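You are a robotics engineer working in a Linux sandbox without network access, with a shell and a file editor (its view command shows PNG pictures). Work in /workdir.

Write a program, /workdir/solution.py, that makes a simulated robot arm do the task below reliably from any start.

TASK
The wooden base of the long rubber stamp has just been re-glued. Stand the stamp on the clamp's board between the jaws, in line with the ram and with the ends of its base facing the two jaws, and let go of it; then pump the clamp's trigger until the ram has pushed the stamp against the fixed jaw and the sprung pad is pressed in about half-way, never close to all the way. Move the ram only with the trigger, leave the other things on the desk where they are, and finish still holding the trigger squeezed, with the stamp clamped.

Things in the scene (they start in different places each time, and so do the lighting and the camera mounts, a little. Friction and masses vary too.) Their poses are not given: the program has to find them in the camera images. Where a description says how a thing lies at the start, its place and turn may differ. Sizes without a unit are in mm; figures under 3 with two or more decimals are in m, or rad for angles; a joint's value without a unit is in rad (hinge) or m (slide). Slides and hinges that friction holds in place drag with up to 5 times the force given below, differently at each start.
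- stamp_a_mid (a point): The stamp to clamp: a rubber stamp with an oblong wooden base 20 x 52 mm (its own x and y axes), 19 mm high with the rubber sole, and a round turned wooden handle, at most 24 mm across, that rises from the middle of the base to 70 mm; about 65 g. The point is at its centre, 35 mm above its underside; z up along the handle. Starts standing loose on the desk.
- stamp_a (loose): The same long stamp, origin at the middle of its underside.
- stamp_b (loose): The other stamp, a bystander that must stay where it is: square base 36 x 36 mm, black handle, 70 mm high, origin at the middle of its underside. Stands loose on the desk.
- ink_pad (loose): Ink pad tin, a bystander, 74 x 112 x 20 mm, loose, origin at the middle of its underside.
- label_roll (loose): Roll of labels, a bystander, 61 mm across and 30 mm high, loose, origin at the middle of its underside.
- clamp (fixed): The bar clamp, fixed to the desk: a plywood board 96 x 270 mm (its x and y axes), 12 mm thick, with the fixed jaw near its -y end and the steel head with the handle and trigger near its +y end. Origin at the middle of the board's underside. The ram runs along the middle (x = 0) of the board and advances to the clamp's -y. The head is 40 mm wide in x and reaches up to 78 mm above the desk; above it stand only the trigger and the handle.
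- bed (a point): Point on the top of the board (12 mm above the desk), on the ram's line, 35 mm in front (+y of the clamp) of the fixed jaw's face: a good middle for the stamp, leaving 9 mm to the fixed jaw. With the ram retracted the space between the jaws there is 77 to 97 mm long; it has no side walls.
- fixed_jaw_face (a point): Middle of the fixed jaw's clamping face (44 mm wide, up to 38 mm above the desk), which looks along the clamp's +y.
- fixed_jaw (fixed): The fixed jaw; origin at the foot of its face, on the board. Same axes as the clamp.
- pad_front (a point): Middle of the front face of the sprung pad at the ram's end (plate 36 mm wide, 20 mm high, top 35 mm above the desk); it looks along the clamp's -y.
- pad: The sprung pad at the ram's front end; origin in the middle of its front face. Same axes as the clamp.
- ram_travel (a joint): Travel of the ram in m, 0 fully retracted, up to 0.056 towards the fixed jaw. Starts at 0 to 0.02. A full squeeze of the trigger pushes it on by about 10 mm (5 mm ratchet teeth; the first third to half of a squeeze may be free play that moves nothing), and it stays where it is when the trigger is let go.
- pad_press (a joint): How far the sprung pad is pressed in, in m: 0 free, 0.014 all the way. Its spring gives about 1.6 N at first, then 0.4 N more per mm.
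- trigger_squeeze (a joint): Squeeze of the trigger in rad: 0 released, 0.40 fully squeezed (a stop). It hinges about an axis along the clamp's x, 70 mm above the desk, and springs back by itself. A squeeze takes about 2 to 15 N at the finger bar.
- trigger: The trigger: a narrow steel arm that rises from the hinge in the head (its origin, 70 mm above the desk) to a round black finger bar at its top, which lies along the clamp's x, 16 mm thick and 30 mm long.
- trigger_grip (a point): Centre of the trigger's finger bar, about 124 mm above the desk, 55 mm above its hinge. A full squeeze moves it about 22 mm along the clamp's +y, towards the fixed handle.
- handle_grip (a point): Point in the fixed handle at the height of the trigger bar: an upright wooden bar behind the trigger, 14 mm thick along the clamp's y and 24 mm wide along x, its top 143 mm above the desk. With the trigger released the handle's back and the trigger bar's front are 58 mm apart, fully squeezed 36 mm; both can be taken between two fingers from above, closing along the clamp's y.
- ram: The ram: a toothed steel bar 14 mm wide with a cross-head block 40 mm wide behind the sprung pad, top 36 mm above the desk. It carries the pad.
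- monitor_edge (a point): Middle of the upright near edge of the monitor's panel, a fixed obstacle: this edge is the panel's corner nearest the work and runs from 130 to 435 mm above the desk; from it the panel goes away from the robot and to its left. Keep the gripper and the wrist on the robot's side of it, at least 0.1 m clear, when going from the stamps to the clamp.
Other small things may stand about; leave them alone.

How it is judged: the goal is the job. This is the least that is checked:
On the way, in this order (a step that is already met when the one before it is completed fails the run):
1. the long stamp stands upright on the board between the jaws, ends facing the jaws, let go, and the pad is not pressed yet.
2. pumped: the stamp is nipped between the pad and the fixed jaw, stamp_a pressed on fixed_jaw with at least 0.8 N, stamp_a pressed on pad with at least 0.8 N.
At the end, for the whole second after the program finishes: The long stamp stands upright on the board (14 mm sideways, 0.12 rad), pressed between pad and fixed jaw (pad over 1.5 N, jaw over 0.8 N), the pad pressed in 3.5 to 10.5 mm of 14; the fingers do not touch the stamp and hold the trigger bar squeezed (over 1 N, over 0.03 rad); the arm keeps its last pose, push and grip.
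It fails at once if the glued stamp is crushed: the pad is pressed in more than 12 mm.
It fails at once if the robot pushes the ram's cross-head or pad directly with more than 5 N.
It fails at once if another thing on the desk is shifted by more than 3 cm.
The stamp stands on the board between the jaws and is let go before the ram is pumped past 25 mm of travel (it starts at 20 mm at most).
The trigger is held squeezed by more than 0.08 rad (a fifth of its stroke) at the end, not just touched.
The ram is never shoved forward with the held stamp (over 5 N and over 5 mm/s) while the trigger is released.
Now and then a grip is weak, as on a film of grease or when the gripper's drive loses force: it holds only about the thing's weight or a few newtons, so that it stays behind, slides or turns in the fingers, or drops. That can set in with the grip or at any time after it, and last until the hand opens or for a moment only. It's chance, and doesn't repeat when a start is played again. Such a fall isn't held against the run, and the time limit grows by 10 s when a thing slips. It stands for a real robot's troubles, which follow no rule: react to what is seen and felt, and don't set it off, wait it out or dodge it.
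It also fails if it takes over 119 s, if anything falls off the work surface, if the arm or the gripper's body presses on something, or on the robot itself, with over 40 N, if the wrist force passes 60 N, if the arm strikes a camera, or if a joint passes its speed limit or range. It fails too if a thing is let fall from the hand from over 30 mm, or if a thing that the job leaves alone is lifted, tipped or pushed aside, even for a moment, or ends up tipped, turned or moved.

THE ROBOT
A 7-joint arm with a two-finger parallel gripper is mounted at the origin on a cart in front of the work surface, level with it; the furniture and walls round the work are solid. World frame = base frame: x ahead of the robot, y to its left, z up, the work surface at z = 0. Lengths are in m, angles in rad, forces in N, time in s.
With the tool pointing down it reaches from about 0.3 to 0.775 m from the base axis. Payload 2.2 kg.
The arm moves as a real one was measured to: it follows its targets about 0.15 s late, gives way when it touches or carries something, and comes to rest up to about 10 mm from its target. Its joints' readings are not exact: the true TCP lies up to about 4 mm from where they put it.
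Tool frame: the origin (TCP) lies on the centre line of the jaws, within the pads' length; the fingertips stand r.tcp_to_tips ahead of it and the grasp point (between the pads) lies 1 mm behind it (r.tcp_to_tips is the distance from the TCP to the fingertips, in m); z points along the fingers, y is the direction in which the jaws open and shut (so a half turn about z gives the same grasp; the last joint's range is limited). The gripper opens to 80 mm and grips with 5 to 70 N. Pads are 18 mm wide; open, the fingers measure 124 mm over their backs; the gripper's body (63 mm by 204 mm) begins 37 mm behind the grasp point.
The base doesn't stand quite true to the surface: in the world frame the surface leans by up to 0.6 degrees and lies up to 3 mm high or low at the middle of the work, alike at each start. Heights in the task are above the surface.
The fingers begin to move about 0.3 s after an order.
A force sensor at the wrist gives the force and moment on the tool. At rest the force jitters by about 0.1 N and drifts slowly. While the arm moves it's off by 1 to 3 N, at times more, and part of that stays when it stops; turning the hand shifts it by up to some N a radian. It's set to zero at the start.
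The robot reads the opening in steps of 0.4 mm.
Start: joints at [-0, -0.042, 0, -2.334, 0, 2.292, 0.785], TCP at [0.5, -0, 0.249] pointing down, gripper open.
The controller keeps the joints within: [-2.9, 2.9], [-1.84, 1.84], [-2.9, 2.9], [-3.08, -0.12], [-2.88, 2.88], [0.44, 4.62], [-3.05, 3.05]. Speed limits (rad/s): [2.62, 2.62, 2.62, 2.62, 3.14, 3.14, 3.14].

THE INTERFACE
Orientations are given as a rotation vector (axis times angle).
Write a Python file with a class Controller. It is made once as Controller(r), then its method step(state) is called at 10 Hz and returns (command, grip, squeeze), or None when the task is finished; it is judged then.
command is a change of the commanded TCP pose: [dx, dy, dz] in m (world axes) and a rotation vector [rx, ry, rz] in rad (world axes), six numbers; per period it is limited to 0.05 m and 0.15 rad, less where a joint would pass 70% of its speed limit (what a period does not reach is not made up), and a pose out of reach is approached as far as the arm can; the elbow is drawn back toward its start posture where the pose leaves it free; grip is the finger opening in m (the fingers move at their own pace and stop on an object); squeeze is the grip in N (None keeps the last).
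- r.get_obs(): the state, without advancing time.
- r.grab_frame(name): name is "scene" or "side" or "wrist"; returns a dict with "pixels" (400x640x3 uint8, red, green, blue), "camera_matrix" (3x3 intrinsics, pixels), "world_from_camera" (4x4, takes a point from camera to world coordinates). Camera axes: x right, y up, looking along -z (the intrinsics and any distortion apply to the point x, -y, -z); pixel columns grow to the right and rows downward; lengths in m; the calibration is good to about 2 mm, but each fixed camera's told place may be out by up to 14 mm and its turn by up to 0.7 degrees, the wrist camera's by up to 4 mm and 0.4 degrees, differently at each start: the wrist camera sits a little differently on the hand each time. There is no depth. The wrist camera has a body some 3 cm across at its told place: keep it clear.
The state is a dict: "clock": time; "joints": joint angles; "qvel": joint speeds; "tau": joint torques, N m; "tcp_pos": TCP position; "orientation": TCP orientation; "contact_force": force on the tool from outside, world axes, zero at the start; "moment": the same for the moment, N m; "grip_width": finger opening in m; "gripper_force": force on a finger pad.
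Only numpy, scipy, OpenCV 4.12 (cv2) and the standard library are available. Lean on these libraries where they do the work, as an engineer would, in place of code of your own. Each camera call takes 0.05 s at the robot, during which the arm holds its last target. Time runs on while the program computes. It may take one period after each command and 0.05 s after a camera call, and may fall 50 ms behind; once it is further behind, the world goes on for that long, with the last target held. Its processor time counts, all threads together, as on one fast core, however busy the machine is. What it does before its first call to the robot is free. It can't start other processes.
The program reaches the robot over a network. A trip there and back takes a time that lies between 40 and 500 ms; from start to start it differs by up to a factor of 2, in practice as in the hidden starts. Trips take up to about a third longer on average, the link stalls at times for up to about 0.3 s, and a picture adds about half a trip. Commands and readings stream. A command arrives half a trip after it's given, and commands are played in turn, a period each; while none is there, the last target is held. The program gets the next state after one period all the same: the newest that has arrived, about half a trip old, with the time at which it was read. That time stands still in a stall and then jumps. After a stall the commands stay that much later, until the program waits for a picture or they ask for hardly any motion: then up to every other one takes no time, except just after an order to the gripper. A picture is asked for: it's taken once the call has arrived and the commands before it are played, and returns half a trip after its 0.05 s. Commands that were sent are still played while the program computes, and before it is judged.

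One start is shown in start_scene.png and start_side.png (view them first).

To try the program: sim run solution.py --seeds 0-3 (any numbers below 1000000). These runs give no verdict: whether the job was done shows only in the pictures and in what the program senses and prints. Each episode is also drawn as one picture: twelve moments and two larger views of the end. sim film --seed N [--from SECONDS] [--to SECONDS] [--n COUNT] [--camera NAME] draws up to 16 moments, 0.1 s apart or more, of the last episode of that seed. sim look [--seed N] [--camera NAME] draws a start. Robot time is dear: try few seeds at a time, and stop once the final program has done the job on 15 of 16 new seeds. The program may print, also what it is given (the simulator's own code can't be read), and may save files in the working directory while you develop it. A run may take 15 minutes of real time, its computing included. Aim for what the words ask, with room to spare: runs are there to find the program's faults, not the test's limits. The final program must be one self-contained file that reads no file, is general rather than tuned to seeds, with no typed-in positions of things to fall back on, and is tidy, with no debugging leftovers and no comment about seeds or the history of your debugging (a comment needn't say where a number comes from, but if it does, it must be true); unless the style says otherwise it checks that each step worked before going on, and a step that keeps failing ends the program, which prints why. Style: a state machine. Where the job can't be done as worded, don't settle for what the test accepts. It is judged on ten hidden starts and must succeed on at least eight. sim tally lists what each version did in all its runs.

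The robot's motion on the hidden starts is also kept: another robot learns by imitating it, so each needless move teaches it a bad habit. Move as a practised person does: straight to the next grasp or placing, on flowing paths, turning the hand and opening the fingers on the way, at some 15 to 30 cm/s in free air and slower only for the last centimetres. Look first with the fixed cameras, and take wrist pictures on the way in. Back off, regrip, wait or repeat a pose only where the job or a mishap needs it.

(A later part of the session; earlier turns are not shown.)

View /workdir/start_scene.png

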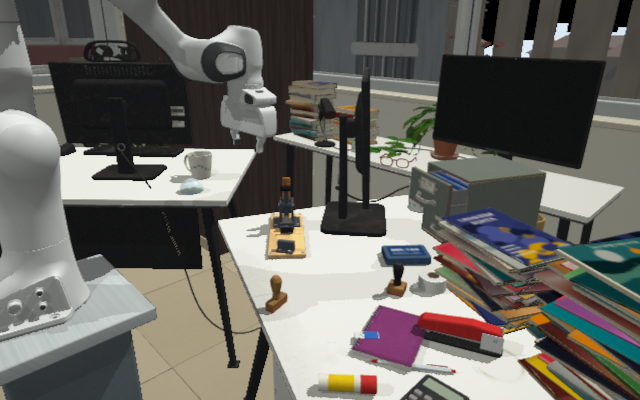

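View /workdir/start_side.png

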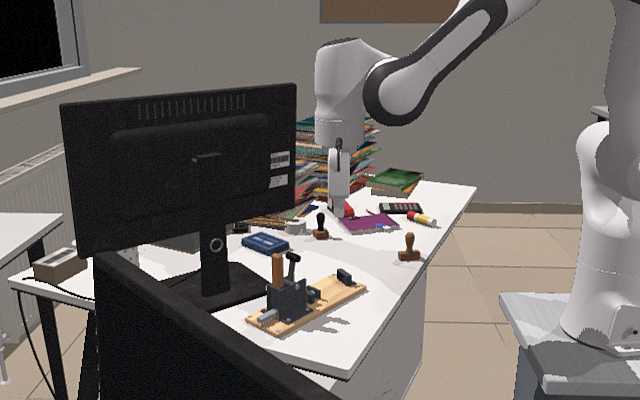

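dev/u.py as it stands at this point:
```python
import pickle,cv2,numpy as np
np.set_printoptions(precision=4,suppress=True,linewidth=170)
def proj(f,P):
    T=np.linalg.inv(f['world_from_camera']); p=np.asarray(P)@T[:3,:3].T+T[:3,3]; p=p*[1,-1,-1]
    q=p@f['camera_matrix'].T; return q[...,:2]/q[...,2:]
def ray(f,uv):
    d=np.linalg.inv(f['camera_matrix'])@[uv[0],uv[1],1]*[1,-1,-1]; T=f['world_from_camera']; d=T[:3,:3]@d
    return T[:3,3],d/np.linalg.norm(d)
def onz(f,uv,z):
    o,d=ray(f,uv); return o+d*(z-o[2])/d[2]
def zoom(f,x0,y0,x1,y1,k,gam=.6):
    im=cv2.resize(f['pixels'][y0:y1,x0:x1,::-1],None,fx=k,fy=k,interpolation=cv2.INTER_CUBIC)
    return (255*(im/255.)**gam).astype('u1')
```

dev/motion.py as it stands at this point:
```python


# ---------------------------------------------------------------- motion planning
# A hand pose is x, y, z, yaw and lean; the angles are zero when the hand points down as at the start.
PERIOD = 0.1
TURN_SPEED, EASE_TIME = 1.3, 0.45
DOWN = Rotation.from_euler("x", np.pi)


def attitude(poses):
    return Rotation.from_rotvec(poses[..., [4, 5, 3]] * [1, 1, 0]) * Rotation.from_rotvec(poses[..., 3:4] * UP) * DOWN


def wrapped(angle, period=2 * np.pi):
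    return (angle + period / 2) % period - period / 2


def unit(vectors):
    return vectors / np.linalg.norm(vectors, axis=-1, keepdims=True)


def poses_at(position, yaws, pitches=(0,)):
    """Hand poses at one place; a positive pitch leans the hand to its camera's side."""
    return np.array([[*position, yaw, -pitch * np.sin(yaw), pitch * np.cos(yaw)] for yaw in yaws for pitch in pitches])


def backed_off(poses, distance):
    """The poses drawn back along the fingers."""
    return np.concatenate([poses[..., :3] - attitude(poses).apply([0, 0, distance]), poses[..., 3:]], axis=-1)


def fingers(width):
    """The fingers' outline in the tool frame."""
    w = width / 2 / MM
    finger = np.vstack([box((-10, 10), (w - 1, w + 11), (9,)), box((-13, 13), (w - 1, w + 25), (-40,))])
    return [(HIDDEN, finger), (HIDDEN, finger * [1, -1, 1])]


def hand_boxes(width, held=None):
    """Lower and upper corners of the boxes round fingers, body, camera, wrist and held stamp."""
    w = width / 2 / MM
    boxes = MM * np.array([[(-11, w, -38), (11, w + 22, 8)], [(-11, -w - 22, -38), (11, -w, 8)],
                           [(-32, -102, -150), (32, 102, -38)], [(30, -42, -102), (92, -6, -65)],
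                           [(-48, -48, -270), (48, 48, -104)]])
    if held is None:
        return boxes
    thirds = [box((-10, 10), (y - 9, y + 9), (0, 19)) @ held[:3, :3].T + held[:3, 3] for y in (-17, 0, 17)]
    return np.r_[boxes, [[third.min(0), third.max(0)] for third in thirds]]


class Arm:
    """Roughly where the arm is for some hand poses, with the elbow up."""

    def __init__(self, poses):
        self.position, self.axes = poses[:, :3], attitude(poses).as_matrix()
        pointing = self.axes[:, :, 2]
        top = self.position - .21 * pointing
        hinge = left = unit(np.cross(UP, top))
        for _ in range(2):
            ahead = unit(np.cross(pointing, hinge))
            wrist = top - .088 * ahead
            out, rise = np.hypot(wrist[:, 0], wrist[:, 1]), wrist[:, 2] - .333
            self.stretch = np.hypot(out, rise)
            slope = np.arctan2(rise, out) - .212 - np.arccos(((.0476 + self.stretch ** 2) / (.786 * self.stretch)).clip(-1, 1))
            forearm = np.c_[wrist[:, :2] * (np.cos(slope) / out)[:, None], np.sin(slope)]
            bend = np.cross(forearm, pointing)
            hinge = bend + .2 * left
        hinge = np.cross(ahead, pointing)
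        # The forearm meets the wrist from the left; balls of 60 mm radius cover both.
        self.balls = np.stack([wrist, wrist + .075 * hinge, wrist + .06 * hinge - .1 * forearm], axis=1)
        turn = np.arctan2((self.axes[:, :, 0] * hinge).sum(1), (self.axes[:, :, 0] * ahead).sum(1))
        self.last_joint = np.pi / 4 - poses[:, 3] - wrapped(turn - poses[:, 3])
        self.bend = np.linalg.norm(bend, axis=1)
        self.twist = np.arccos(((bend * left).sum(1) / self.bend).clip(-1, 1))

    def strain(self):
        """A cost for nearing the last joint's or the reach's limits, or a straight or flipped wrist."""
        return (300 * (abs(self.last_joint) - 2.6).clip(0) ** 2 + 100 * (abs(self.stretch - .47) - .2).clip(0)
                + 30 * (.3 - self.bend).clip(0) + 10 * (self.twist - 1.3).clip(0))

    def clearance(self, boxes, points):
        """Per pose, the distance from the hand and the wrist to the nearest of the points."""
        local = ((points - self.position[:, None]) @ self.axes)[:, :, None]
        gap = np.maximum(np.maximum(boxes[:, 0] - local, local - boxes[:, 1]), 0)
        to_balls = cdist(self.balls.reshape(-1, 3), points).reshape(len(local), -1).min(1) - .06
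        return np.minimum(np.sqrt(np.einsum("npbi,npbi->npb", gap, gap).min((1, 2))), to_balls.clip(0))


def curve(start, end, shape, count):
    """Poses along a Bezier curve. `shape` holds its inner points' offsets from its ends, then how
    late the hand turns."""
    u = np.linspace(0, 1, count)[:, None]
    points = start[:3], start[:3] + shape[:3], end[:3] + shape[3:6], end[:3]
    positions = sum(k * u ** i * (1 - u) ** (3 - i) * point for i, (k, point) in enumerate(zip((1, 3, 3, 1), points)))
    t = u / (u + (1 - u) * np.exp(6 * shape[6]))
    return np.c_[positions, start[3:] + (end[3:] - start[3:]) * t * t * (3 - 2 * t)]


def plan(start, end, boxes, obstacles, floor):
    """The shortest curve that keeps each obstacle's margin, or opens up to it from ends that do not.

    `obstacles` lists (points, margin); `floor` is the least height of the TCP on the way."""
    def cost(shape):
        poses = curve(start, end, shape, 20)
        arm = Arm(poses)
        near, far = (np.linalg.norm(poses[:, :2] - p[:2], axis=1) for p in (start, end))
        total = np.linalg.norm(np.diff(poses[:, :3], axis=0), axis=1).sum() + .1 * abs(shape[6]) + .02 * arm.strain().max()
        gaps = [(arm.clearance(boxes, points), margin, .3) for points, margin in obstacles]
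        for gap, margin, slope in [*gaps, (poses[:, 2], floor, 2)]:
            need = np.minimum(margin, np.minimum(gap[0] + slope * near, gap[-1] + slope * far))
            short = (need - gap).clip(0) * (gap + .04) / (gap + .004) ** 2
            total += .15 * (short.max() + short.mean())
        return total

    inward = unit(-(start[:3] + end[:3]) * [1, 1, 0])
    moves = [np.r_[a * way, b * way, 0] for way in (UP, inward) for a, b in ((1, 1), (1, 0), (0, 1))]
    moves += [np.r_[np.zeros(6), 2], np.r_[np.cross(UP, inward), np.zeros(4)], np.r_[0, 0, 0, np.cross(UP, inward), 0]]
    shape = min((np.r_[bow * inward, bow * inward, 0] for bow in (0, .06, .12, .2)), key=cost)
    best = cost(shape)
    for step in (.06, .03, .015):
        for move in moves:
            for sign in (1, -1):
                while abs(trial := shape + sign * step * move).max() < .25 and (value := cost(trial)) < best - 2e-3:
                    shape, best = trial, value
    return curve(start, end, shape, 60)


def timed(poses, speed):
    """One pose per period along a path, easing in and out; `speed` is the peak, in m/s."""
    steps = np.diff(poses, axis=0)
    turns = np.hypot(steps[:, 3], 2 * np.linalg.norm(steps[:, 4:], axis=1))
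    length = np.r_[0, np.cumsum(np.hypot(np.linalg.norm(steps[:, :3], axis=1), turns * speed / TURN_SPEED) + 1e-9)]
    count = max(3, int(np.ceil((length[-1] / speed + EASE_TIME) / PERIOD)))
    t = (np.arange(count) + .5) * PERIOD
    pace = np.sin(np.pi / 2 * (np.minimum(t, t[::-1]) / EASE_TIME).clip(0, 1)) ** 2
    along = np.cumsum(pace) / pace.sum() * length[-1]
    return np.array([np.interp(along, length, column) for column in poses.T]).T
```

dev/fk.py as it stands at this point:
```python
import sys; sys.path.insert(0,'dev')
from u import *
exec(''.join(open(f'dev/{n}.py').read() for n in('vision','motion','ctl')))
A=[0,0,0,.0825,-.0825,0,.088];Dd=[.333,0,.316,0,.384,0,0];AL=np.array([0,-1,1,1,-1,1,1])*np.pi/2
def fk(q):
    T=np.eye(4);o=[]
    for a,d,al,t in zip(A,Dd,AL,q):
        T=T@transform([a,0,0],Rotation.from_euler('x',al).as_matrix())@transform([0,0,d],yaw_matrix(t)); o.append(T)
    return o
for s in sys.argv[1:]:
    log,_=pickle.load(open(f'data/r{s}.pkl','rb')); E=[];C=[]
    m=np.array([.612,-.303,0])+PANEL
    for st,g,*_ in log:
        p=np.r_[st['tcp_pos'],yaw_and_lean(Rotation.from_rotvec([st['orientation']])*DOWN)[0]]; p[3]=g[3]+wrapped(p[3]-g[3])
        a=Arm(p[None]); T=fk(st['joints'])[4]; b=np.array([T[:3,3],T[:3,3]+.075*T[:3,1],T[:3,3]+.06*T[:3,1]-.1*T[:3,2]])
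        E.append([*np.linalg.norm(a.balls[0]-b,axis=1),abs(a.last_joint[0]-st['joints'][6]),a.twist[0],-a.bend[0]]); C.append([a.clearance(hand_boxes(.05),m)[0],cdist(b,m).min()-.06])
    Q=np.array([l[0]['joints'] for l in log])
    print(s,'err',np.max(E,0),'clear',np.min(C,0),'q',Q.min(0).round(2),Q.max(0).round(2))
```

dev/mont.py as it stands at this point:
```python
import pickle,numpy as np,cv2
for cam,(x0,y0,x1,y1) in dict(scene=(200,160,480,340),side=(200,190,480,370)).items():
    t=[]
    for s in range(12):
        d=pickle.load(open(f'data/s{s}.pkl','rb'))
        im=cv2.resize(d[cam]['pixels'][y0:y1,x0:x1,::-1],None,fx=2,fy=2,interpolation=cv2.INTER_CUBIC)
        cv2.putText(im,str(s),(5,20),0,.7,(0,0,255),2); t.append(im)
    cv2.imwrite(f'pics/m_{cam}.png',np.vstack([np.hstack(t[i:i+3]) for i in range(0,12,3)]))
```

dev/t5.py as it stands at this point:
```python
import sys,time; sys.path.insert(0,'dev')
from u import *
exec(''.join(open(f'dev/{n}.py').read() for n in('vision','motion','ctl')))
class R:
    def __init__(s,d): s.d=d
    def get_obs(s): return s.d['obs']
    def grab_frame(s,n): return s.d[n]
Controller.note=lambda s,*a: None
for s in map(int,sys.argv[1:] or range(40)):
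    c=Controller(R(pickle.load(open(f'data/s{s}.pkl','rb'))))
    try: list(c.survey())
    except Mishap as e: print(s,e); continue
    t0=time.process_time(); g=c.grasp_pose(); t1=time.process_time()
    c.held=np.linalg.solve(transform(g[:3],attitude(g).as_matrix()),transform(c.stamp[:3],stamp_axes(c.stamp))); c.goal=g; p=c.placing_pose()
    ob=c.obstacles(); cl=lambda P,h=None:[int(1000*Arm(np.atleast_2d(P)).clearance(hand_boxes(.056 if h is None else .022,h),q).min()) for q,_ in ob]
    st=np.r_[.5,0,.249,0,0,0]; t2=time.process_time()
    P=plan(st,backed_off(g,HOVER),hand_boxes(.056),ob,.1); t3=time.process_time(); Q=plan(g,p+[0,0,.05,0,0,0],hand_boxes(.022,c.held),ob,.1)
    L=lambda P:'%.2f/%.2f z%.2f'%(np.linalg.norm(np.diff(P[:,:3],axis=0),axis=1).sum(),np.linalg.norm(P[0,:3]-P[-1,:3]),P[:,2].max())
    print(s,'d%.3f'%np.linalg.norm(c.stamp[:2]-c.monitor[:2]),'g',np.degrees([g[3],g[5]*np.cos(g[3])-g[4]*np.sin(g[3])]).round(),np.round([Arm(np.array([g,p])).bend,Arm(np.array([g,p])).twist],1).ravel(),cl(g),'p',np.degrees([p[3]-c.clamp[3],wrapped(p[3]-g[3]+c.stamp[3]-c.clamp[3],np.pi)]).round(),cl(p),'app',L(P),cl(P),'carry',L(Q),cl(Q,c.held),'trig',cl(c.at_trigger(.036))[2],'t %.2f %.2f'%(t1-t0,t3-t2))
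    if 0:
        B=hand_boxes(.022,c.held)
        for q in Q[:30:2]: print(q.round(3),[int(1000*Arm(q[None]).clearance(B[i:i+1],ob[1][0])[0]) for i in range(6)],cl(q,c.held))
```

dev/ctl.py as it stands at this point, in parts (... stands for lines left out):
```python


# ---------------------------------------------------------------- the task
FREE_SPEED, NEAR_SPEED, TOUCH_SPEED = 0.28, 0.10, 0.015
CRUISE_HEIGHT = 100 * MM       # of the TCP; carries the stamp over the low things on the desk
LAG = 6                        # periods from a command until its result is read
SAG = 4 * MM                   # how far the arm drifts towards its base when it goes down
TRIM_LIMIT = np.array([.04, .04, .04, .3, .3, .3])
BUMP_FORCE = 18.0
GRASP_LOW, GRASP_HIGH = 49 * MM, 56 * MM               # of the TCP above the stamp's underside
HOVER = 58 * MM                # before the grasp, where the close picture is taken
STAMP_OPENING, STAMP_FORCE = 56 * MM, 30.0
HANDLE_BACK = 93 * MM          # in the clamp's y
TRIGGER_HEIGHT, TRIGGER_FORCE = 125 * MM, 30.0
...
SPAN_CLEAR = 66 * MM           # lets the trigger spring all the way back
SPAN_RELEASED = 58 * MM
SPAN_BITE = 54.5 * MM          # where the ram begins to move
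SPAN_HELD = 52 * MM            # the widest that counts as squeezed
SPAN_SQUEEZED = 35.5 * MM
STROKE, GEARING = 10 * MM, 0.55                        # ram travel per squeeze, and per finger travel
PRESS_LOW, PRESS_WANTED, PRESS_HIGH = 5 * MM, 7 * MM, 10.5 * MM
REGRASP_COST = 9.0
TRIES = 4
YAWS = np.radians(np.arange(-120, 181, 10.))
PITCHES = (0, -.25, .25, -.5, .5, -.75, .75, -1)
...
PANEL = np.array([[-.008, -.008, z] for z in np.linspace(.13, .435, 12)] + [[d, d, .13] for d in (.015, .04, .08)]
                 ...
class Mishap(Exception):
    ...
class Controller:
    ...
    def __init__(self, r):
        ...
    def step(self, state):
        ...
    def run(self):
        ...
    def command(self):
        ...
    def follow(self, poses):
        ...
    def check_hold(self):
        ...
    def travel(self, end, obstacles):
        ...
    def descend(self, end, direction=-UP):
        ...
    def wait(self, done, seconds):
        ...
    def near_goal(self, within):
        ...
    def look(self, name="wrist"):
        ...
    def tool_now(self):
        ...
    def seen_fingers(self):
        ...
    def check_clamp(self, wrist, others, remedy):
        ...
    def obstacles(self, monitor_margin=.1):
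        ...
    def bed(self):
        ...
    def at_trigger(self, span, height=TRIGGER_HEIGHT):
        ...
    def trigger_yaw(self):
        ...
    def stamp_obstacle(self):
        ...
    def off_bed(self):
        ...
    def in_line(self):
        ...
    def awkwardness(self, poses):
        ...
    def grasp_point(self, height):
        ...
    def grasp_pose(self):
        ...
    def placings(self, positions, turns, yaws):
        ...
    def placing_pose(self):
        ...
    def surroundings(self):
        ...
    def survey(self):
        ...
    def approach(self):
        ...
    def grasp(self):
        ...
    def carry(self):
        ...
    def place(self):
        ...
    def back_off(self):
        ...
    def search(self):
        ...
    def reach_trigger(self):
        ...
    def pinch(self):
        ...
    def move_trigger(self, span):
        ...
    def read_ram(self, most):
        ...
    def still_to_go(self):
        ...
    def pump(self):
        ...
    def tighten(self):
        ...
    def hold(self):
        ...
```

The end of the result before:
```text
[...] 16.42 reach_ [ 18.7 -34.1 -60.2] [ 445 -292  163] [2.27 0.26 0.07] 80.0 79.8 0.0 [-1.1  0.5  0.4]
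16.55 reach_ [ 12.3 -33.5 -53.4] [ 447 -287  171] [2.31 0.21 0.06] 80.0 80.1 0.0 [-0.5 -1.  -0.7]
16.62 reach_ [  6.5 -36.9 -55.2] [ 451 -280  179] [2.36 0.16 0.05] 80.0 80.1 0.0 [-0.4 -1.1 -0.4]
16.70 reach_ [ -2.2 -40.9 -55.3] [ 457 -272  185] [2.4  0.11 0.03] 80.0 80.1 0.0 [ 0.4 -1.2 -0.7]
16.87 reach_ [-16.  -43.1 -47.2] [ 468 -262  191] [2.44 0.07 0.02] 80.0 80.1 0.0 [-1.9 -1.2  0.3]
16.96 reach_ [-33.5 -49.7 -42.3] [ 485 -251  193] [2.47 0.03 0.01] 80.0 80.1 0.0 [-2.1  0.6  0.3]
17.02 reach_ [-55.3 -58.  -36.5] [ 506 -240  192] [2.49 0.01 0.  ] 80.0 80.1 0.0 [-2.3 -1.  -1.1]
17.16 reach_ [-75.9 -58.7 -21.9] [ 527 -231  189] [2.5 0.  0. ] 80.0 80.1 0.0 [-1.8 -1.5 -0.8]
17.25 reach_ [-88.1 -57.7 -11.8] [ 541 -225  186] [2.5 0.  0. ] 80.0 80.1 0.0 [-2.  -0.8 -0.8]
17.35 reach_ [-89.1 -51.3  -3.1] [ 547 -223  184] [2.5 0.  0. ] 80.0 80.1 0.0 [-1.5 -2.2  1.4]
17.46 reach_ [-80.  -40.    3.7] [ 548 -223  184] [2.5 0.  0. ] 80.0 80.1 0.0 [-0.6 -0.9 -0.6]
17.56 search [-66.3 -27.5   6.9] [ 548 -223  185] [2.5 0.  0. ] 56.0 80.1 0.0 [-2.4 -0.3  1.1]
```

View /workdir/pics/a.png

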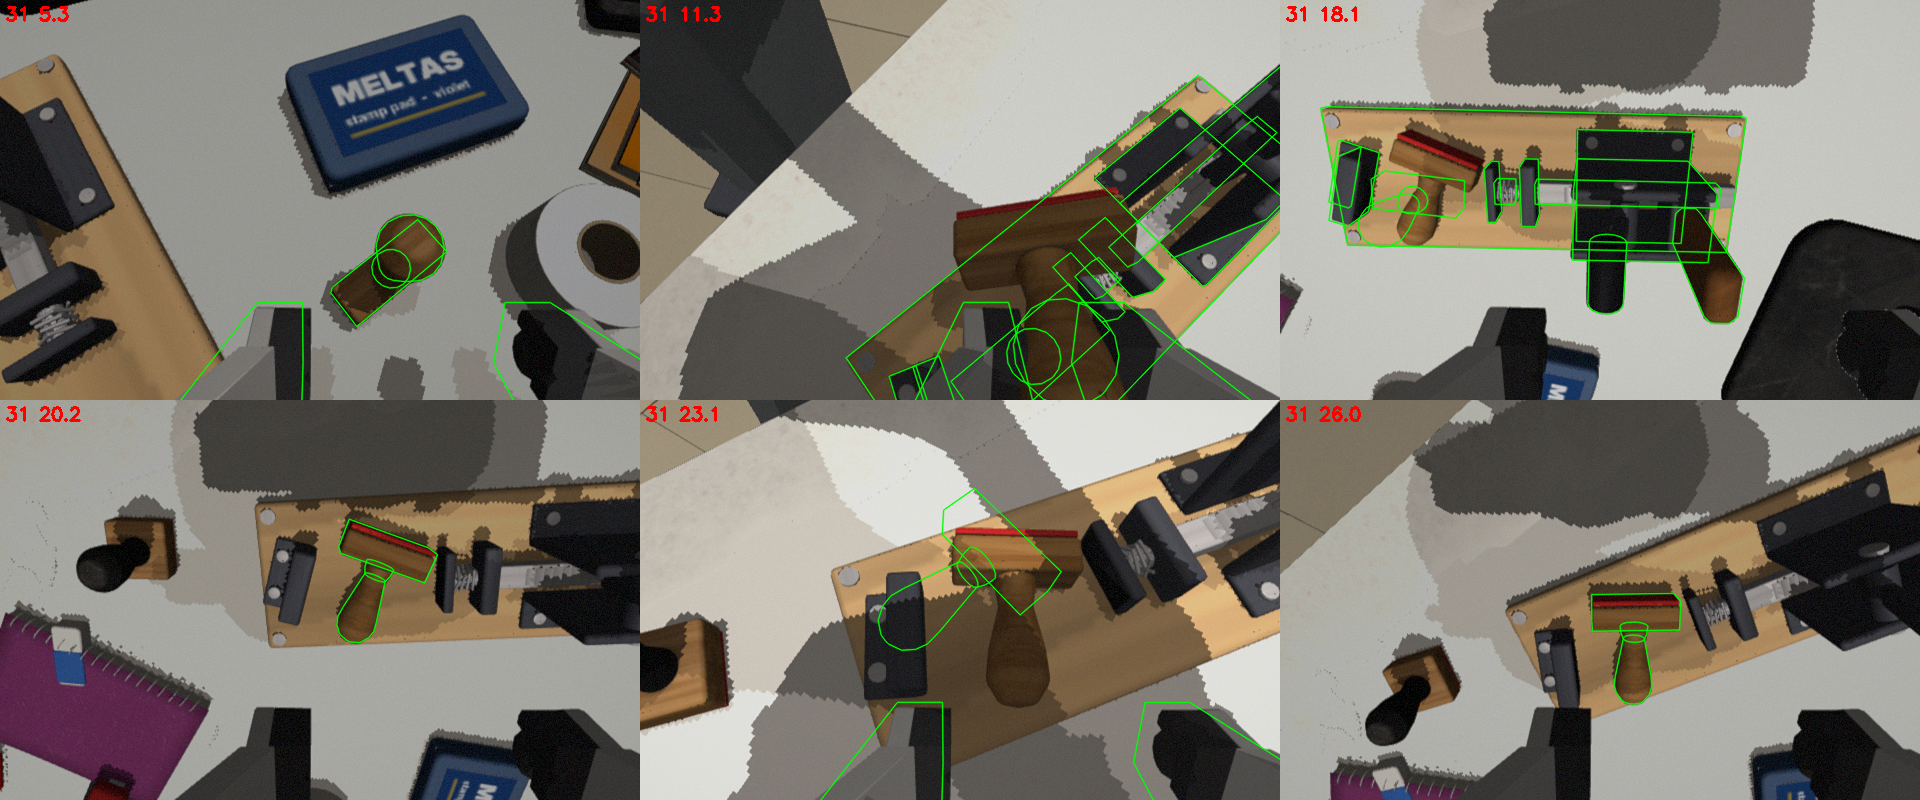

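```bash
cd /workdir; cp dev/motion.py dev/motion_old.py; python3 - <<'E'
s=open('dev/motion.py').read()
a=s.index('def curve('); b=s.index('def timed(')
s=s[:a]+'''def curve(start, end, shape, floor, count):
    """Poses along a Bezier curve, raised to the height `floor` soon after leaving either end.
    `shape` holds its inner points' offsets from its ends, then how late the hand turns."""
    u = (1 - np.cos(np.linspace(0, np.pi, count)))[:, None] / 4 + np.linspace(0, .5, count)[:, None]
    points = start[:3], start[:3] + shape[:3], end[:3] + shape[3:6], end[:3]
    positions = sum(k * u ** i * (1 - u) ** (3 - i) * point for i, (k, point) in enumerate(zip((1, 3, 3, 1), points)))
    dips = [max(floor - p[2], 0) * np.exp(-np.linalg.norm(positions[:, :2] - p[:2], axis=1) / .018) for p in (start, end)]
    positions[1:-1, 2] = np.maximum(positions[:, 2], floor - np.maximum(*dips))[1:-1]
    t = u / (u + (1 - u) * np.exp(6 * shape[6]))
    return np.c_[positions, start[3:] + (end[3:] - start[3:]) * t * t * (3 - 2 * t)]


def plan(start, end, boxes, obstacles, floor):
    """The shortest curve that keeps each obstacle's margin, or opens up to it from ends that do not.

    `obstacles` lists (points, margin); `floor` is the least height of the TCP on the way."""
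    def cost(shape):
        poses = curve(start, end, shape, floor, 24)
        arm = Arm(poses)
        near, far = (np.linalg.norm(poses[:, :2] - p[:2], axis=1) for p in (start, end))
        total = np.linalg.norm(np.diff(poses[:, :3], axis=0), axis=1).sum() + .1 * abs(shape[6]) + .02 * arm.strain().max()
        for points, margin in obstacles:
            gap = arm.clearance(boxes, points)
            need = np.minimum(margin, np.minimum(gap[0] + .3 * near, gap[-1] + .3 * far))
            short = (need - gap).clip(0) * (gap + .04) / (gap + .004) ** 2
            total += .15 * (short.max() + short.mean())
        return total

    inward = unit(-(start[:3] + end[:3]) * [1, 1, 0])
    moves = [np.r_[a * way, b * way, 0] for way in (UP, inward) for a, b in ((1, 1), (1, 0), (0, 1))]
    moves += [np.r_[np.zeros(6), 2], np.r_[np.cross(UP, inward), np.zeros(4)], np.r_[0, 0, 0, np.cross(UP, inward), 0]]
    rises = [2 * max(floor - p[2], 0) * UP for p in (start, end)]
    shape = min((np.r_[bow * inward + rises[0], bow * inward + rises[1], 0] for bow in (0, .06, .12, .2)), key=cost)
    best = cost(shape)
    for step in (.06, .03, .015):
        for move in moves:
            for sign in (1, -1):
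                while abs(trial := shape + sign * step * move).max() < .25 and (value := cost(trial)) < best - 2e-3:
                    shape, best = trial, value
    return curve(start, end, shape, floor, 60)


'''+s[b:]
open('dev/motion.py','w').write(s)
E
cat > dev/t6.py <<'E'
import sys,time,os; sys.path.insert(0,'dev')
from u import *
exec(''.join(open(f'dev/{n}.py').read() for n in('vision',os.environ.get('M','motion'),'ctl')))
class R:
    def __init__(s,d): s.d=d
    def get_obs(s): return s.d['obs']
    def grab_frame(s,n): return s.d[n]
Controller.note=lambda s,*a: None
if not os.path.exists('/tmp/surv.pkl'):
    D={}
    for s in range(40):
        c=Controller(R(pickle.load(open(f'data/s{s}.pkl','rb')))); list(c.survey()); D[s]=(c.state,c.clamp,c.monitor,c.stamp,c.other)
    pickle.dump(D,open('/tmp/surv.pkl','wb'))
D=pickle.load(open('/tmp/surv.pkl','rb')); paths={}
for s in map(int,sys.argv[1:] or range(40)):
    st,*rest=D[s]; c=Controller(R({'obs':st})); c.clamp,c.monitor,c.stamp,c.other=rest
    g=c.grasp_pose(); out=[]; T=0
    def go(a,b,w,ob):
        global T
        B=hand_boxes(w,c.held); t=time.process_time(); P=plan(a,b,B,ob,c.clamp[2]+CRUISE_HEIGHT); T=max(T,time.process_time()-t)
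        G=[Arm(P).clearance(B,q)*1000 for q,_ in ob]
        out.append('%.2f/%.2f z%.2f '%(np.linalg.norm(np.diff(P[:,:3],axis=0),axis=1).sum(),np.linalg.norm(P[0,:3]-P[-1,:3]),P[:,2].max())+' '.join(('%3d'%min(x.min(),99))+('!' if x.min()<min(x[0],x[-1],30)-6 else ' ') for x in G))
        paths.setdefault(s,[]).append(P)
    go(c.goal,backed_off(g,HOVER),.08,[*c.obstacles(),c.stamp_obstacle()])
    c.held=np.linalg.solve(transform(g[:3],attitude(g).as_matrix()),transform(c.stamp[:3],stamp_axes(c.stamp))); c.goal=g; p=c.placing_pose()
    go(g,p+[0,0,.05,0,0,0],.022,c.obstacles())
    c.stamp=stamp_parameters(transform(p[:3],attitude(p).as_matrix())@c.held); c.held=None
    go(p,c.at_trigger(SPAN_RELEASED,.18),.08,[*c.obstacles(.06),c.stamp_obstacle()])
    print('%2d %4d %3d %3d'%(s,*np.degrees([g[3],g[5]*np.cos(g[3])-g[4]*np.sin(g[3]),wrapped(c.stamp[3]-c.clamp[3],np.pi)]).round()),' | '.join(out),'%.2f'%T)
pickle.dump(paths,open('/tmp/paths.pkl','wb'))
E
export OPENBLAS_NUM_THREADS=1; M=motion_old python3 dev/t6.py; echo; python3 dev/t6.py
```

```text
 0    0   0  90 0.51/0.42 z0.25  58   42   33   99   44  | 0.32/0.17 z0.18  47   23   33   29  | 0.23/0.18 z0.20  24   30   59   24   17  0.11
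 1  -10   0   0 0.47/0.40 z0.25  93   65   31   99   43  | 0.42/0.28 z0.15  30   23   31   20  | 0.22/0.18 z0.19  24   99   99   15   16  0.11
 2    0   0   0 0.40/0.39 z0.25  61   41   57   80   38  | 0.24/0.19 z0.11  36   23   57   17! | 0.21/0.18 z0.19  30   99   99   15   16  0.19
 3   40   0   0 0.44/0.41 z0.25  99   49   61   99   36  | 0.40/0.25 z0.18  43   26   61   23  | 0.23/0.18 z0.20  29   99   99   15   16  0.19
 4  -10   0   0 0.30/0.30 z0.25  99   77   58   76   43  | 0.23/0.17 z0.13  30   35   58   15! | 0.23/0.18 z0.19  25   99   89   15   16  0.11
 5  -10   0   0 0.50/0.45 z0.25  99   99   39   99   44  | 0.39/0.27 z0.15  30   91   39   20  | 0.22/0.18 z0.19  25   99   89   15   16  0.12
 6   50   0   0 0.48/0.47 z0.25  74   65   99   86   36  | 0.28/0.20 z0.15  54   36   75   16! | 0.22/0.18 z0.20  29   82   64   21   16  0.12
 7    0   0   0 0.40/0.40 z0.25  63   99   99   64   41  | 0.16/0.14 z0.11  37   99   90   21  | 0.22/0.18 z0.19  31   99   75   15   17  0.11
 8    0   0   0 0.44/0.44 z0.25  52   99   99   89   34  | 0.29/0.25 z0.13  38   58   99   18  | 0.22/0.18 z0.19  31   99   99   15   16  0.09
 9    0   0   0 0.49/0.43 z0.25  54   39   55   75   45  | 0.29/0.19 z0.16  37   24   55   24  | 0.21/0.18 z0.19  23   35   67   15   16  0.11
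10    0   0   0 0.39/0.37 z0.25  31   41   44   76   38  | 0.16/0.14 z0.11  36   23   44   24  | 0.21/0.18 z0.18  31   99   75   15   17  0.23
11   40   0   0 0.39/0.38 z0.25  99   48   99   99   38  | 0.31/0.23 z0.14  31   25   99   19  | 0.23/0.18 z0.19  25   99   99   15   16  0.19
12   10 -43   0 0.49/0.45 z0.25  99   30   74   99   47  | 0.33/0.27 z0.15  59   24   45   16  | 0.21/0.18 z0.19  31   86   63   21   19  0.12
13   90   0   0 0.45/0.41 z0.25  63   35   36   83   36  | 0.28/0.20 z0.15  46   18   36   24  | 0.21/0.18 z0.19  11   99   77   32   16  0.12
14   60 -57   0 0.52/0.43 z0.25  86   34   94   99   48  | 0.38/0.24 z0.15  63   17   45   20  | 0.20/0.18 z0.19  31   27   91   16   23  0.11
15   50   0   0 0.43/0.38 z0.25  99   47   42   99   31  | 0.42/0.23 z0.19  54   27   42   24  | 0.22/0.18 z0.20  30   99   99   21   16  0.12
16   30 -43   0 0.48/0.44 z0.25  51   36   74   70   51  | 0.25/0.18 z0.16  57   17   36   16  | 0.23/0.18 z0.20  31   25   59   23   24  0.12
17   40   0   0 0.36/0.35 z0.25  62   97   37   65   37  | 0.21/0.15 z0.13  31   75   37   19  | 0.21/0.18 z0.19  26   90   83   15   16  0.11
18   40   0   0 0.35/0.35 z0.25  99   99   99   99   45  | 0.23/0.19 z0.13  30   92   99   18  | 0.23/0.18 z0.19  25   99   99   15   16  0.11
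19   80   0   0 0.42/0.39 z0.25  78   57   35   97   38  | 0.36/0.22 z0.17  24   15   35   20  | 0.22/0.18 z0.19  17   99   99   14   16  0.11
20   30   0   0 0.46/0.46 z0.25  97   99   99   99   43  | 0.35/0.30 z0.13  37   99   99   22  | 0.22/0.18 z0.19  31   99   99   15   16  0.11
21   40   0   0 0.49/0.45 z0.25  41   49   42   71   31  | 0.23/0.18 z0.14  30   29   42   24  | 0.22/0.18 z0.19  25   37   60   15   16  0.11
22  -10   0   0 0.58/0.50 z0.25  99   40   41   99   43  | 0.50/0.35 z0.15  29   32   41   20  | 0.23/0.18 z0.19  25   99   99   15   16  0.11
23  150   0   0 0.32/0.32 z0.25  99   73   48   97   44  | 0.22/0.19 z0.12  36   34   48   18  | 0.21/0.18 z0.19  31   99   99   15   16  0.11
24   50 -29   0 0.47/0.40 z0.25  52   38   62   63   36  | 0.21/0.18 z0.13  63   23   37   18  | 0.20/0.18 z0.18  31   71   75   31   18  0.10
25    0   0   0 0.46/0.44 z0.25  99   35   77   99   39  | 0.44/0.29 z0.17  37   22   77   23  | 0.22/0.18 z0.19  31   99   99   15   16  0.12
26   60 -29   0 0.53/0.46 z0.25  77   41   89   80   34  | 0.23/0.18 z0.13  61   61   61   16  | 0.24/0.18 z0.19  31   63   59   25   18  0.10
27  120   0   0 0.48/0.46 z0.25  98   64   98   99   43  | 0.32/0.26 z0.14  56   37   99   16! | 0.23/0.18 z0.21  31   99   99   17   16  0.12
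28   60 -57 -45 0.47/0.41 z0.25  99   19   59   99   48  | 0.39/0.21 z0.17  63   20   18   16  | 0.22/0.18 z0.18  30   65   49   23   25  0.11
29   50   0   0 0.41/0.40 z0.25  90   93   99   99   45  | 0.26/0.22 z0.11  54   56   99   21  | 0.21/0.18 z0.19  29   99   99   21   16  0.11
30   60   0   0 0.38/0.37 z0.25  85   60   85   90   38  | 0.23/0.14 z0.13  36   19   65   24  | 0.22/0.18 z0.19  30   99   57   15   17  0.11
31   10 -43   0 0.48/0.45 z0.25  50   86   78   61   48  | 0.40/0.15 z0.11  29   47   44   12  | 0.27/0.18 z0.20  31   19   47   13   19  0.12
32  -30   0   0 0.41/0.41 z0.25  99   99   97   99   41  | 0.34/0.29 z0.13  37   99   99   18  | 0.22/0.18 z0.19  31   99   99   15   16  0.11
33   30   0   0 0.37/0.35 z0.25  84   59   38   88   37  | 0.27/0.20 z0.14  37   30   38   19  | 0.22/0.18 z0.19  31   99   99   15   16  0.11
34  -20 -14   0 0.55/0.48 z0.25  76   38   52   99   45  | 0.40/0.27 z0.15  65   19   45   18  | 0.22/0.18 z0.20  31   99   69   18   17  0.12
35  110   0   0 0.49/0.47 z0.25  90   47   99   99   42  | 0.42/0.33 z0.14  54   30   98   19  | 0.22/0.18 z0.19  29   99   99   21   17  0.11
36   50   0   0 0.37/0.36 z0.25  69   99   99   77   38  | 0.21/0.15 z0.14  51   99   96   19  | 0.21/0.18 z0.19  28   99   96   22   17  0.11
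37   50   0   0 0.42/0.40 z0.25  99   70   73   99   34  | 0.39/0.25 z0.15  54   29   73   20  | 0.22/0.18 z0.20  28   99   99   21   16  0.11
38  100   0   0 0.45/0.45 z0.25  38   99   99   67   44  | 0.18/0.13 z0.13  55   99   99   15! | 0.24/0.18 z0.21  30   99   86   19   16  0.12
39  -10   0   0 0.40/0.39 z0.25  90   44   61   99   41  | 0.30/0.26 z0.13  30   27   61   22  | 0.23/0.18 z0.19  25   99   99   15   16  0.16

 0    0   0  90 0.51/0.42 z0.25  58   42   33   97   45  | 0.32/0.17 z0.18  47   24   33   30  | 0.24/0.18 z0.20  24   30   59   24   17  0.12
 1  -10   0   0 0.49/0.40 z0.25  99   65   31   99   44  | 0.40/0.28 z0.12  30   23   31   15! | 0.22/0.18 z0.19  24   99   99   15   16  0.13
 2    0   0   0 0.40/0.39 z0.25  61   41   57   80   38  | 0.22/0.19 z0.11  37   23   57   18  | 0.22/0.18 z0.19  31   99   97   15   16  0.11
 3   40   0   0 0.44/0.41 z0.25  99   49   61   99   36  | 0.32/0.25 z0.11  43   27   60   22  | 0.22/0.18 z0.19  31   99   99   15   16  0.12
 4  -10   0   0 0.30/0.30 z0.25  99   77   58   76   43  | 0.20/0.17 z0.12  30   35   58   13! | 0.23/0.18 z0.19  25   99   95   15   16  0.11
 5  -10   0   0 0.50/0.45 z0.25  99   99   39   99   44  | 0.36/0.27 z0.12  30   91   39   23  | 0.24/0.18 z0.19  25   99   86   15   16  0.12
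 6   50   0   0 0.48/0.47 z0.25  73   67   99   88   36  | 0.25/0.20 z0.11  54   37   75   19  | 0.22/0.18 z0.20  31   82   74   21   16  0.12
 7    0   0   0 0.40/0.40 z0.25  63   99   99   64   41  | 0.15/0.14 z0.12  37   99   90   18  | 0.22/0.18 z0.19  31   99   70   15   17  0.15
 8    0   0   0 0.44/0.44 z0.25  52   99   99   89   34  | 0.28/0.25 z0.11  35   58   99   15! | 0.22/0.18 z0.19  30   99   99   15   16  0.11
 9    0   0   0 0.49/0.43 z0.25  44   39   55   73   44  | 0.30/0.19 z0.16  37   24   55   24  | 0.21/0.18 z0.19  23   35   68   15   16  0.11
10    0   0   0 0.39/0.37 z0.25  32   41   44   76   38  | 0.15/0.14 z0.11  36   23   44   14! | 0.22/0.18 z0.18  31   99   73   15   17  0.12
11   40   0   0 0.39/0.38 z0.25  99   48   99   99   38  | 0.28/0.23 z0.11  31   25   99   18  | 0.25/0.18 z0.19  25   99   99   15   16  0.11
12   10 -43   0 0.49/0.45 z0.25  97   30   74   99   47  | 0.40/0.27 z0.18  59   24   45   16  | 0.22/0.18 z0.20  31   86   59   21   19  0.11
13   90   0   0 0.45/0.41 z0.25  63   35   36   83   36  | 0.23/0.20 z0.11  46   18   36   20  | 0.21/0.18 z0.19  14   99   66   32   16  0.10
14   60 -57   0 0.51/0.43 z0.25  78   31   94   99   48  | 0.43/0.24 z0.16  63   17   45   21  | 0.20/0.18 z0.19  31   27   97   16   23  0.15
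15   50   0   0 0.43/0.38 z0.25  99   47   42   99   31  | 0.34/0.23 z0.12  54   22   42   24  | 0.23/0.18 z0.20  31   99   99   21   16  0.11
16   30 -43   0 0.48/0.44 z0.25  42   34   74   68   49  | 0.26/0.18 z0.17  58   17   36   16  | 0.22/0.18 z0.19  31   25   59   23   24  0.12
17   40   0   0 0.36/0.35 z0.25  62   97   37   65   37  | 0.17/0.15 z0.11  31   72   37   19  | 0.21/0.18 z0.19  26   90   82   15   16  0.11
18   40   0   0 0.35/0.35 z0.25  99   99   99   99   45  | 0.21/0.19 z0.11  30   92   97   16! | 0.25/0.18 z0.19  25   99   99   15   16  0.11
19   80   0   0 0.42/0.39 z0.25  77   57   35   99   39  | 0.34/0.22 z0.12  24   16   35   23  | 0.25/0.18 z0.19  17   99   99   14   16  0.11
20   30   0   0 0.46/0.46 z0.25  97   99   99   99   43  | 0.33/0.30 z0.11  37   99   99   20  | 0.22/0.18 z0.19  31   99   99   15   16  0.11
21   40   0   0 0.49/0.45 z0.25  41   49   42   71   31  | 0.25/0.18 z0.15  30   29   42   24  | 0.22/0.18 z0.19  25   37   67   15   16  0.11
22  -10   0   0 0.58/0.50 z0.25  99   40   41   99   43  | 0.52/0.35 z0.15  30   31   41   23  | 0.22/0.18 z0.19  25   99   99   15   16  0.11
23  150   0   0 0.32/0.32 z0.25  99   73   48   97   44  | 0.20/0.19 z0.11  37   34   48   15! | 0.21/0.18 z0.19  31   99   95   15   16  0.11
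24   50 -29   0 0.47/0.40 z0.25  52   38   62   63   36  | 0.20/0.18 z0.11  63   23   38   15  | 0.21/0.18 z0.19  31   71   87   31   18  0.13
25    0   0   0 0.46/0.44 z0.25  99   35   77   99   39  | 0.44/0.29 z0.15  37   22   77   23  | 0.22/0.18 z0.19  31   99   99   15   16  0.11
26   60 -29   0 0.53/0.46 z0.25  77   41   89   81   34  | 0.21/0.18 z0.12  61   48   61   16  | 0.23/0.18 z0.19  31   63   58   25   18  0.12
27  120   0   0 0.48/0.46 z0.25  98   64   98   99   43  | 0.31/0.26 z0.11  54   37   99   14! | 0.22/0.18 z0.19  31   99   98   17   16  0.11
28   60 -57 -45 0.51/0.41 z0.25  99   22   65   99   52  | 0.31/0.21 z0.12  63   23   18   15! | 0.22/0.18 z0.19  31   65   49   23   25  0.15
29   50   0   0 0.41/0.40 z0.25  90   93   99   99   45  | 0.25/0.22 z0.11  54   56   99   23  | 0.23/0.18 z0.20  31   99   99   21   16  0.11
30   60   0   0 0.38/0.37 z0.25  85   60   85   90   37  | 0.21/0.14 z0.11  36   19   65   24  | 0.23/0.18 z0.19  30   99   63   15   17  0.12
31   10 -43   0 0.49/0.45 z0.25  51   85   78   61   48  | 0.17/0.15 z0.12  40   56   44   14  | 0.29/0.18 z0.20  31   19   47   13   19  0.12
32  -30   0   0 0.41/0.41 z0.25  99   99   99   99   41  | 0.32/0.29 z0.11  37   99   99   19  | 0.22/0.18 z0.19  31   99   99   15   16  0.11
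33   30   0   0 0.37/0.35 z0.25  84   59   38   88   37  | 0.24/0.20 z0.11  37   30   38   20  | 0.22/0.18 z0.19  31   99   99   15   16  0.13
34  -20 -14   0 0.54/0.48 z0.25  66   38   52   99   45  | 0.41/0.27 z0.15  65   19   45   15  | 0.22/0.18 z0.19  31   99   70   18   17  0.12
35  110   0   0 0.49/0.47 z0.25  90   47   99   99   42  | 0.38/0.33 z0.12  54   29   99   24  | 0.23/0.18 z0.20  31   99   99   21   17  0.11
36   50   0   0 0.37/0.36 z0.25  69   99   99   77   38  | 0.17/0.15 z0.12  54   99   96   17! | 0.23/0.18 z0.20  31   99   96   22   17  0.11
37   50   0   0 0.42/0.40 z0.25  99   70   73   99   34  | 0.34/0.25 z0.12  54   38   73   24  | 0.23/0.18 z0.20  31   99   99   21   16  0.11
38  100   0   0 0.45/0.45 z0.25  38   99   99   67   44  | 0.16/0.13 z0.11  56   99   99   15! | 0.21/0.18 z0.19  31   99   92   19   16  0.12
39  -10   0   0 0.40/0.39 z0.25  90   44   61   99   41  | 0.29/0.26 z0.12  30   27   61   23  | 0.22/0.18 z0.19  25   99   99   15   16  0.12
```

```bash
cd /workdir; export OPENBLAS_NUM_THREADS=1; sed -i 's/^CRUISE_HEIGHT = 100/CRUISE_HEIGHT = 105/' dev/ctl.py
python3 - <<'E'
import pickle,numpy as np
D=pickle.load(open('/tmp/surv.pkl','rb'))
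st=D[0][0]
D[40]=(st,np.array([0.4796,-0.2495,-0.0008,-0.8884,-0.108,-0.3,0.0121,0,0]),np.array([0.614,-0.312,0]),np.array([0.5404,-0.3994,0,2.8798,0,0]),np.array([0.4786,-0.3827,0,0,0,0]))
rng=np.random.default_rng(0)
for s in range(41,161):
    st,c,m,a,b=D[s%40]; a=a.copy(); a[3]=rng.uniform(0,np.pi); a[:2]+=rng.normal(0,.004,2); D[s]=(st,c,m+np.r_[rng.normal(0,.003,2),0],a,b)
pickle.dump(D,open('/tmp/surv.pkl','wb'))
E
python3 dev/t6.py $(seq 40 160) | awk '{print}' > /tmp/o.txt; head -1 /tmp/o.txt; grep -E '( [0-9]|1[0-9])! +[0-9]+' /tmp/o.txt; echo; awk '$4!=0' /tmp/o.txt; echo; grep -E ' +([0-9]|1[0-2])[ !]' /tmp/o.txt | cut -c17- | grep -E ' ([0-9]|1[0-2])[ !] ' 
```

```text
40  110   0   0 0.46/0.43 z0.25  36   33   20   85   36  | 0.36/0.17 z0.21  50   14   19   24  | 0.23/0.18 z0.20  31   41   59   16   16  0.27
54   60 -57   0 0.50/0.43 z0.25  69   31   82   99   48  | 0.31/0.24 z0.15  58   14!  29   17  | 0.21/0.18 z0.19  31   28   53   16   21  0.13
68  100 -57   0 0.66/0.42 z0.29  99   79   15!  99   40  | 0.33/0.21 z0.14  60   29   19   18  | 0.21/0.18 z0.19  31   61   61   23   26  0.24
93    0   0   0 0.50/0.42 z0.25  78   41   29   92   43  | 0.28/0.20 z0.12  31   23!  19!  17! | 0.22/0.18 z0.19  26   99   77   15   17  0.13
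110   30   0   0 0.37/0.37 z0.25  80   48   91   74   35  | 0.22/0.14 z0.12  31   25   71   20  | 0.34/0.18 z0.18  13!  99   69   15   14  0.11
134   60 -57   0 0.51/0.44 z0.25  78   29   99   99   48  | 0.35/0.24 z0.13  62   10!  43   23  | 0.19/0.18 z0.18  31   24   92   16   23  0.12
142   40 -14   0 0.56/0.51 z0.25  99   42   77   99   36  | 0.45/0.35 z0.16  59   19!  53   17  | 0.21/0.18 z0.18  31   99   70   14   17  0.18

80    0   0 -45 0.49/0.43 z0.25  52   41   36   94   45  | 0.32/0.17 z0.18  31   22   36   25  | 0.24/0.18 z0.19  27   53   59   15   16  0.13
108   70 -57 -90 0.48/0.41 z0.25  99   32   53   99   46  | 0.55/0.22 z0.21  73   32   17   26  | 0.22/0.18 z0.18  30   65   50   23   26  0.19

0.49/0.44 z0.26  99   33   54   99   49  | 0.33/0.27 z0.15  47   24   23!  12  | 0.26/0.18 z0.20  31   88   37    9   19  0.13
0.44/0.42 z0.25  63   35   79   69   43  | 0.22/0.19 z0.12  58   20   51   13  | 0.23/0.18 z0.19  31   99   51   11   18  0.24
0.45/0.40 z0.25  99   41   30   91   32  | 0.29/0.22 z0.11  33    9   30   24  | 0.23/0.18 z0.19  31   99   99   15   17  0.22
0.46/0.40 z0.25  57   47   60   68   34  | 0.20/0.18 z0.12  58   27   34   13  | 0.21/0.18 z0.19  31   88   83   12   18  0.26
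0.55/0.46 z0.25  83   45   83   95   32  | 0.22/0.17 z0.12  54   53   56   12  | 0.22/0.18 z0.19  31   41   60   11   18  0.22
0.46/0.43 z0.25  36   34   48   69   33  | 0.26/0.18 z0.15  51    6   48   24  | 0.22/0.18 z0.20  31   95   83   16   16  0.12
 0.50/0.43 z0.25  57   42   35   98   45  | 0.29/0.17 z0.15  50    8   34   24  | 0.23/0.18 z0.20  29   30   60   22   16  0.12
 0.51/0.44 z0.25  78   29   99   99   48  | 0.35/0.24 z0.13  62   10!  43   23  | 0.19/0.18 z0.18  31   24   92   16   23  0.12
 0.54/0.47 z0.25  85   53   78   99   29  | 0.24/0.18 z0.12  59   47   54   13  | 0.23/0.18 z0.19  31   45   58   11   18  0.11
 0.46/0.42 z0.25  31   40   37   89   50  | 0.27/0.16 z0.16  50    1   34   19  | 0.22/0.18 z0.20  31   30   61   28   23  0.12
```

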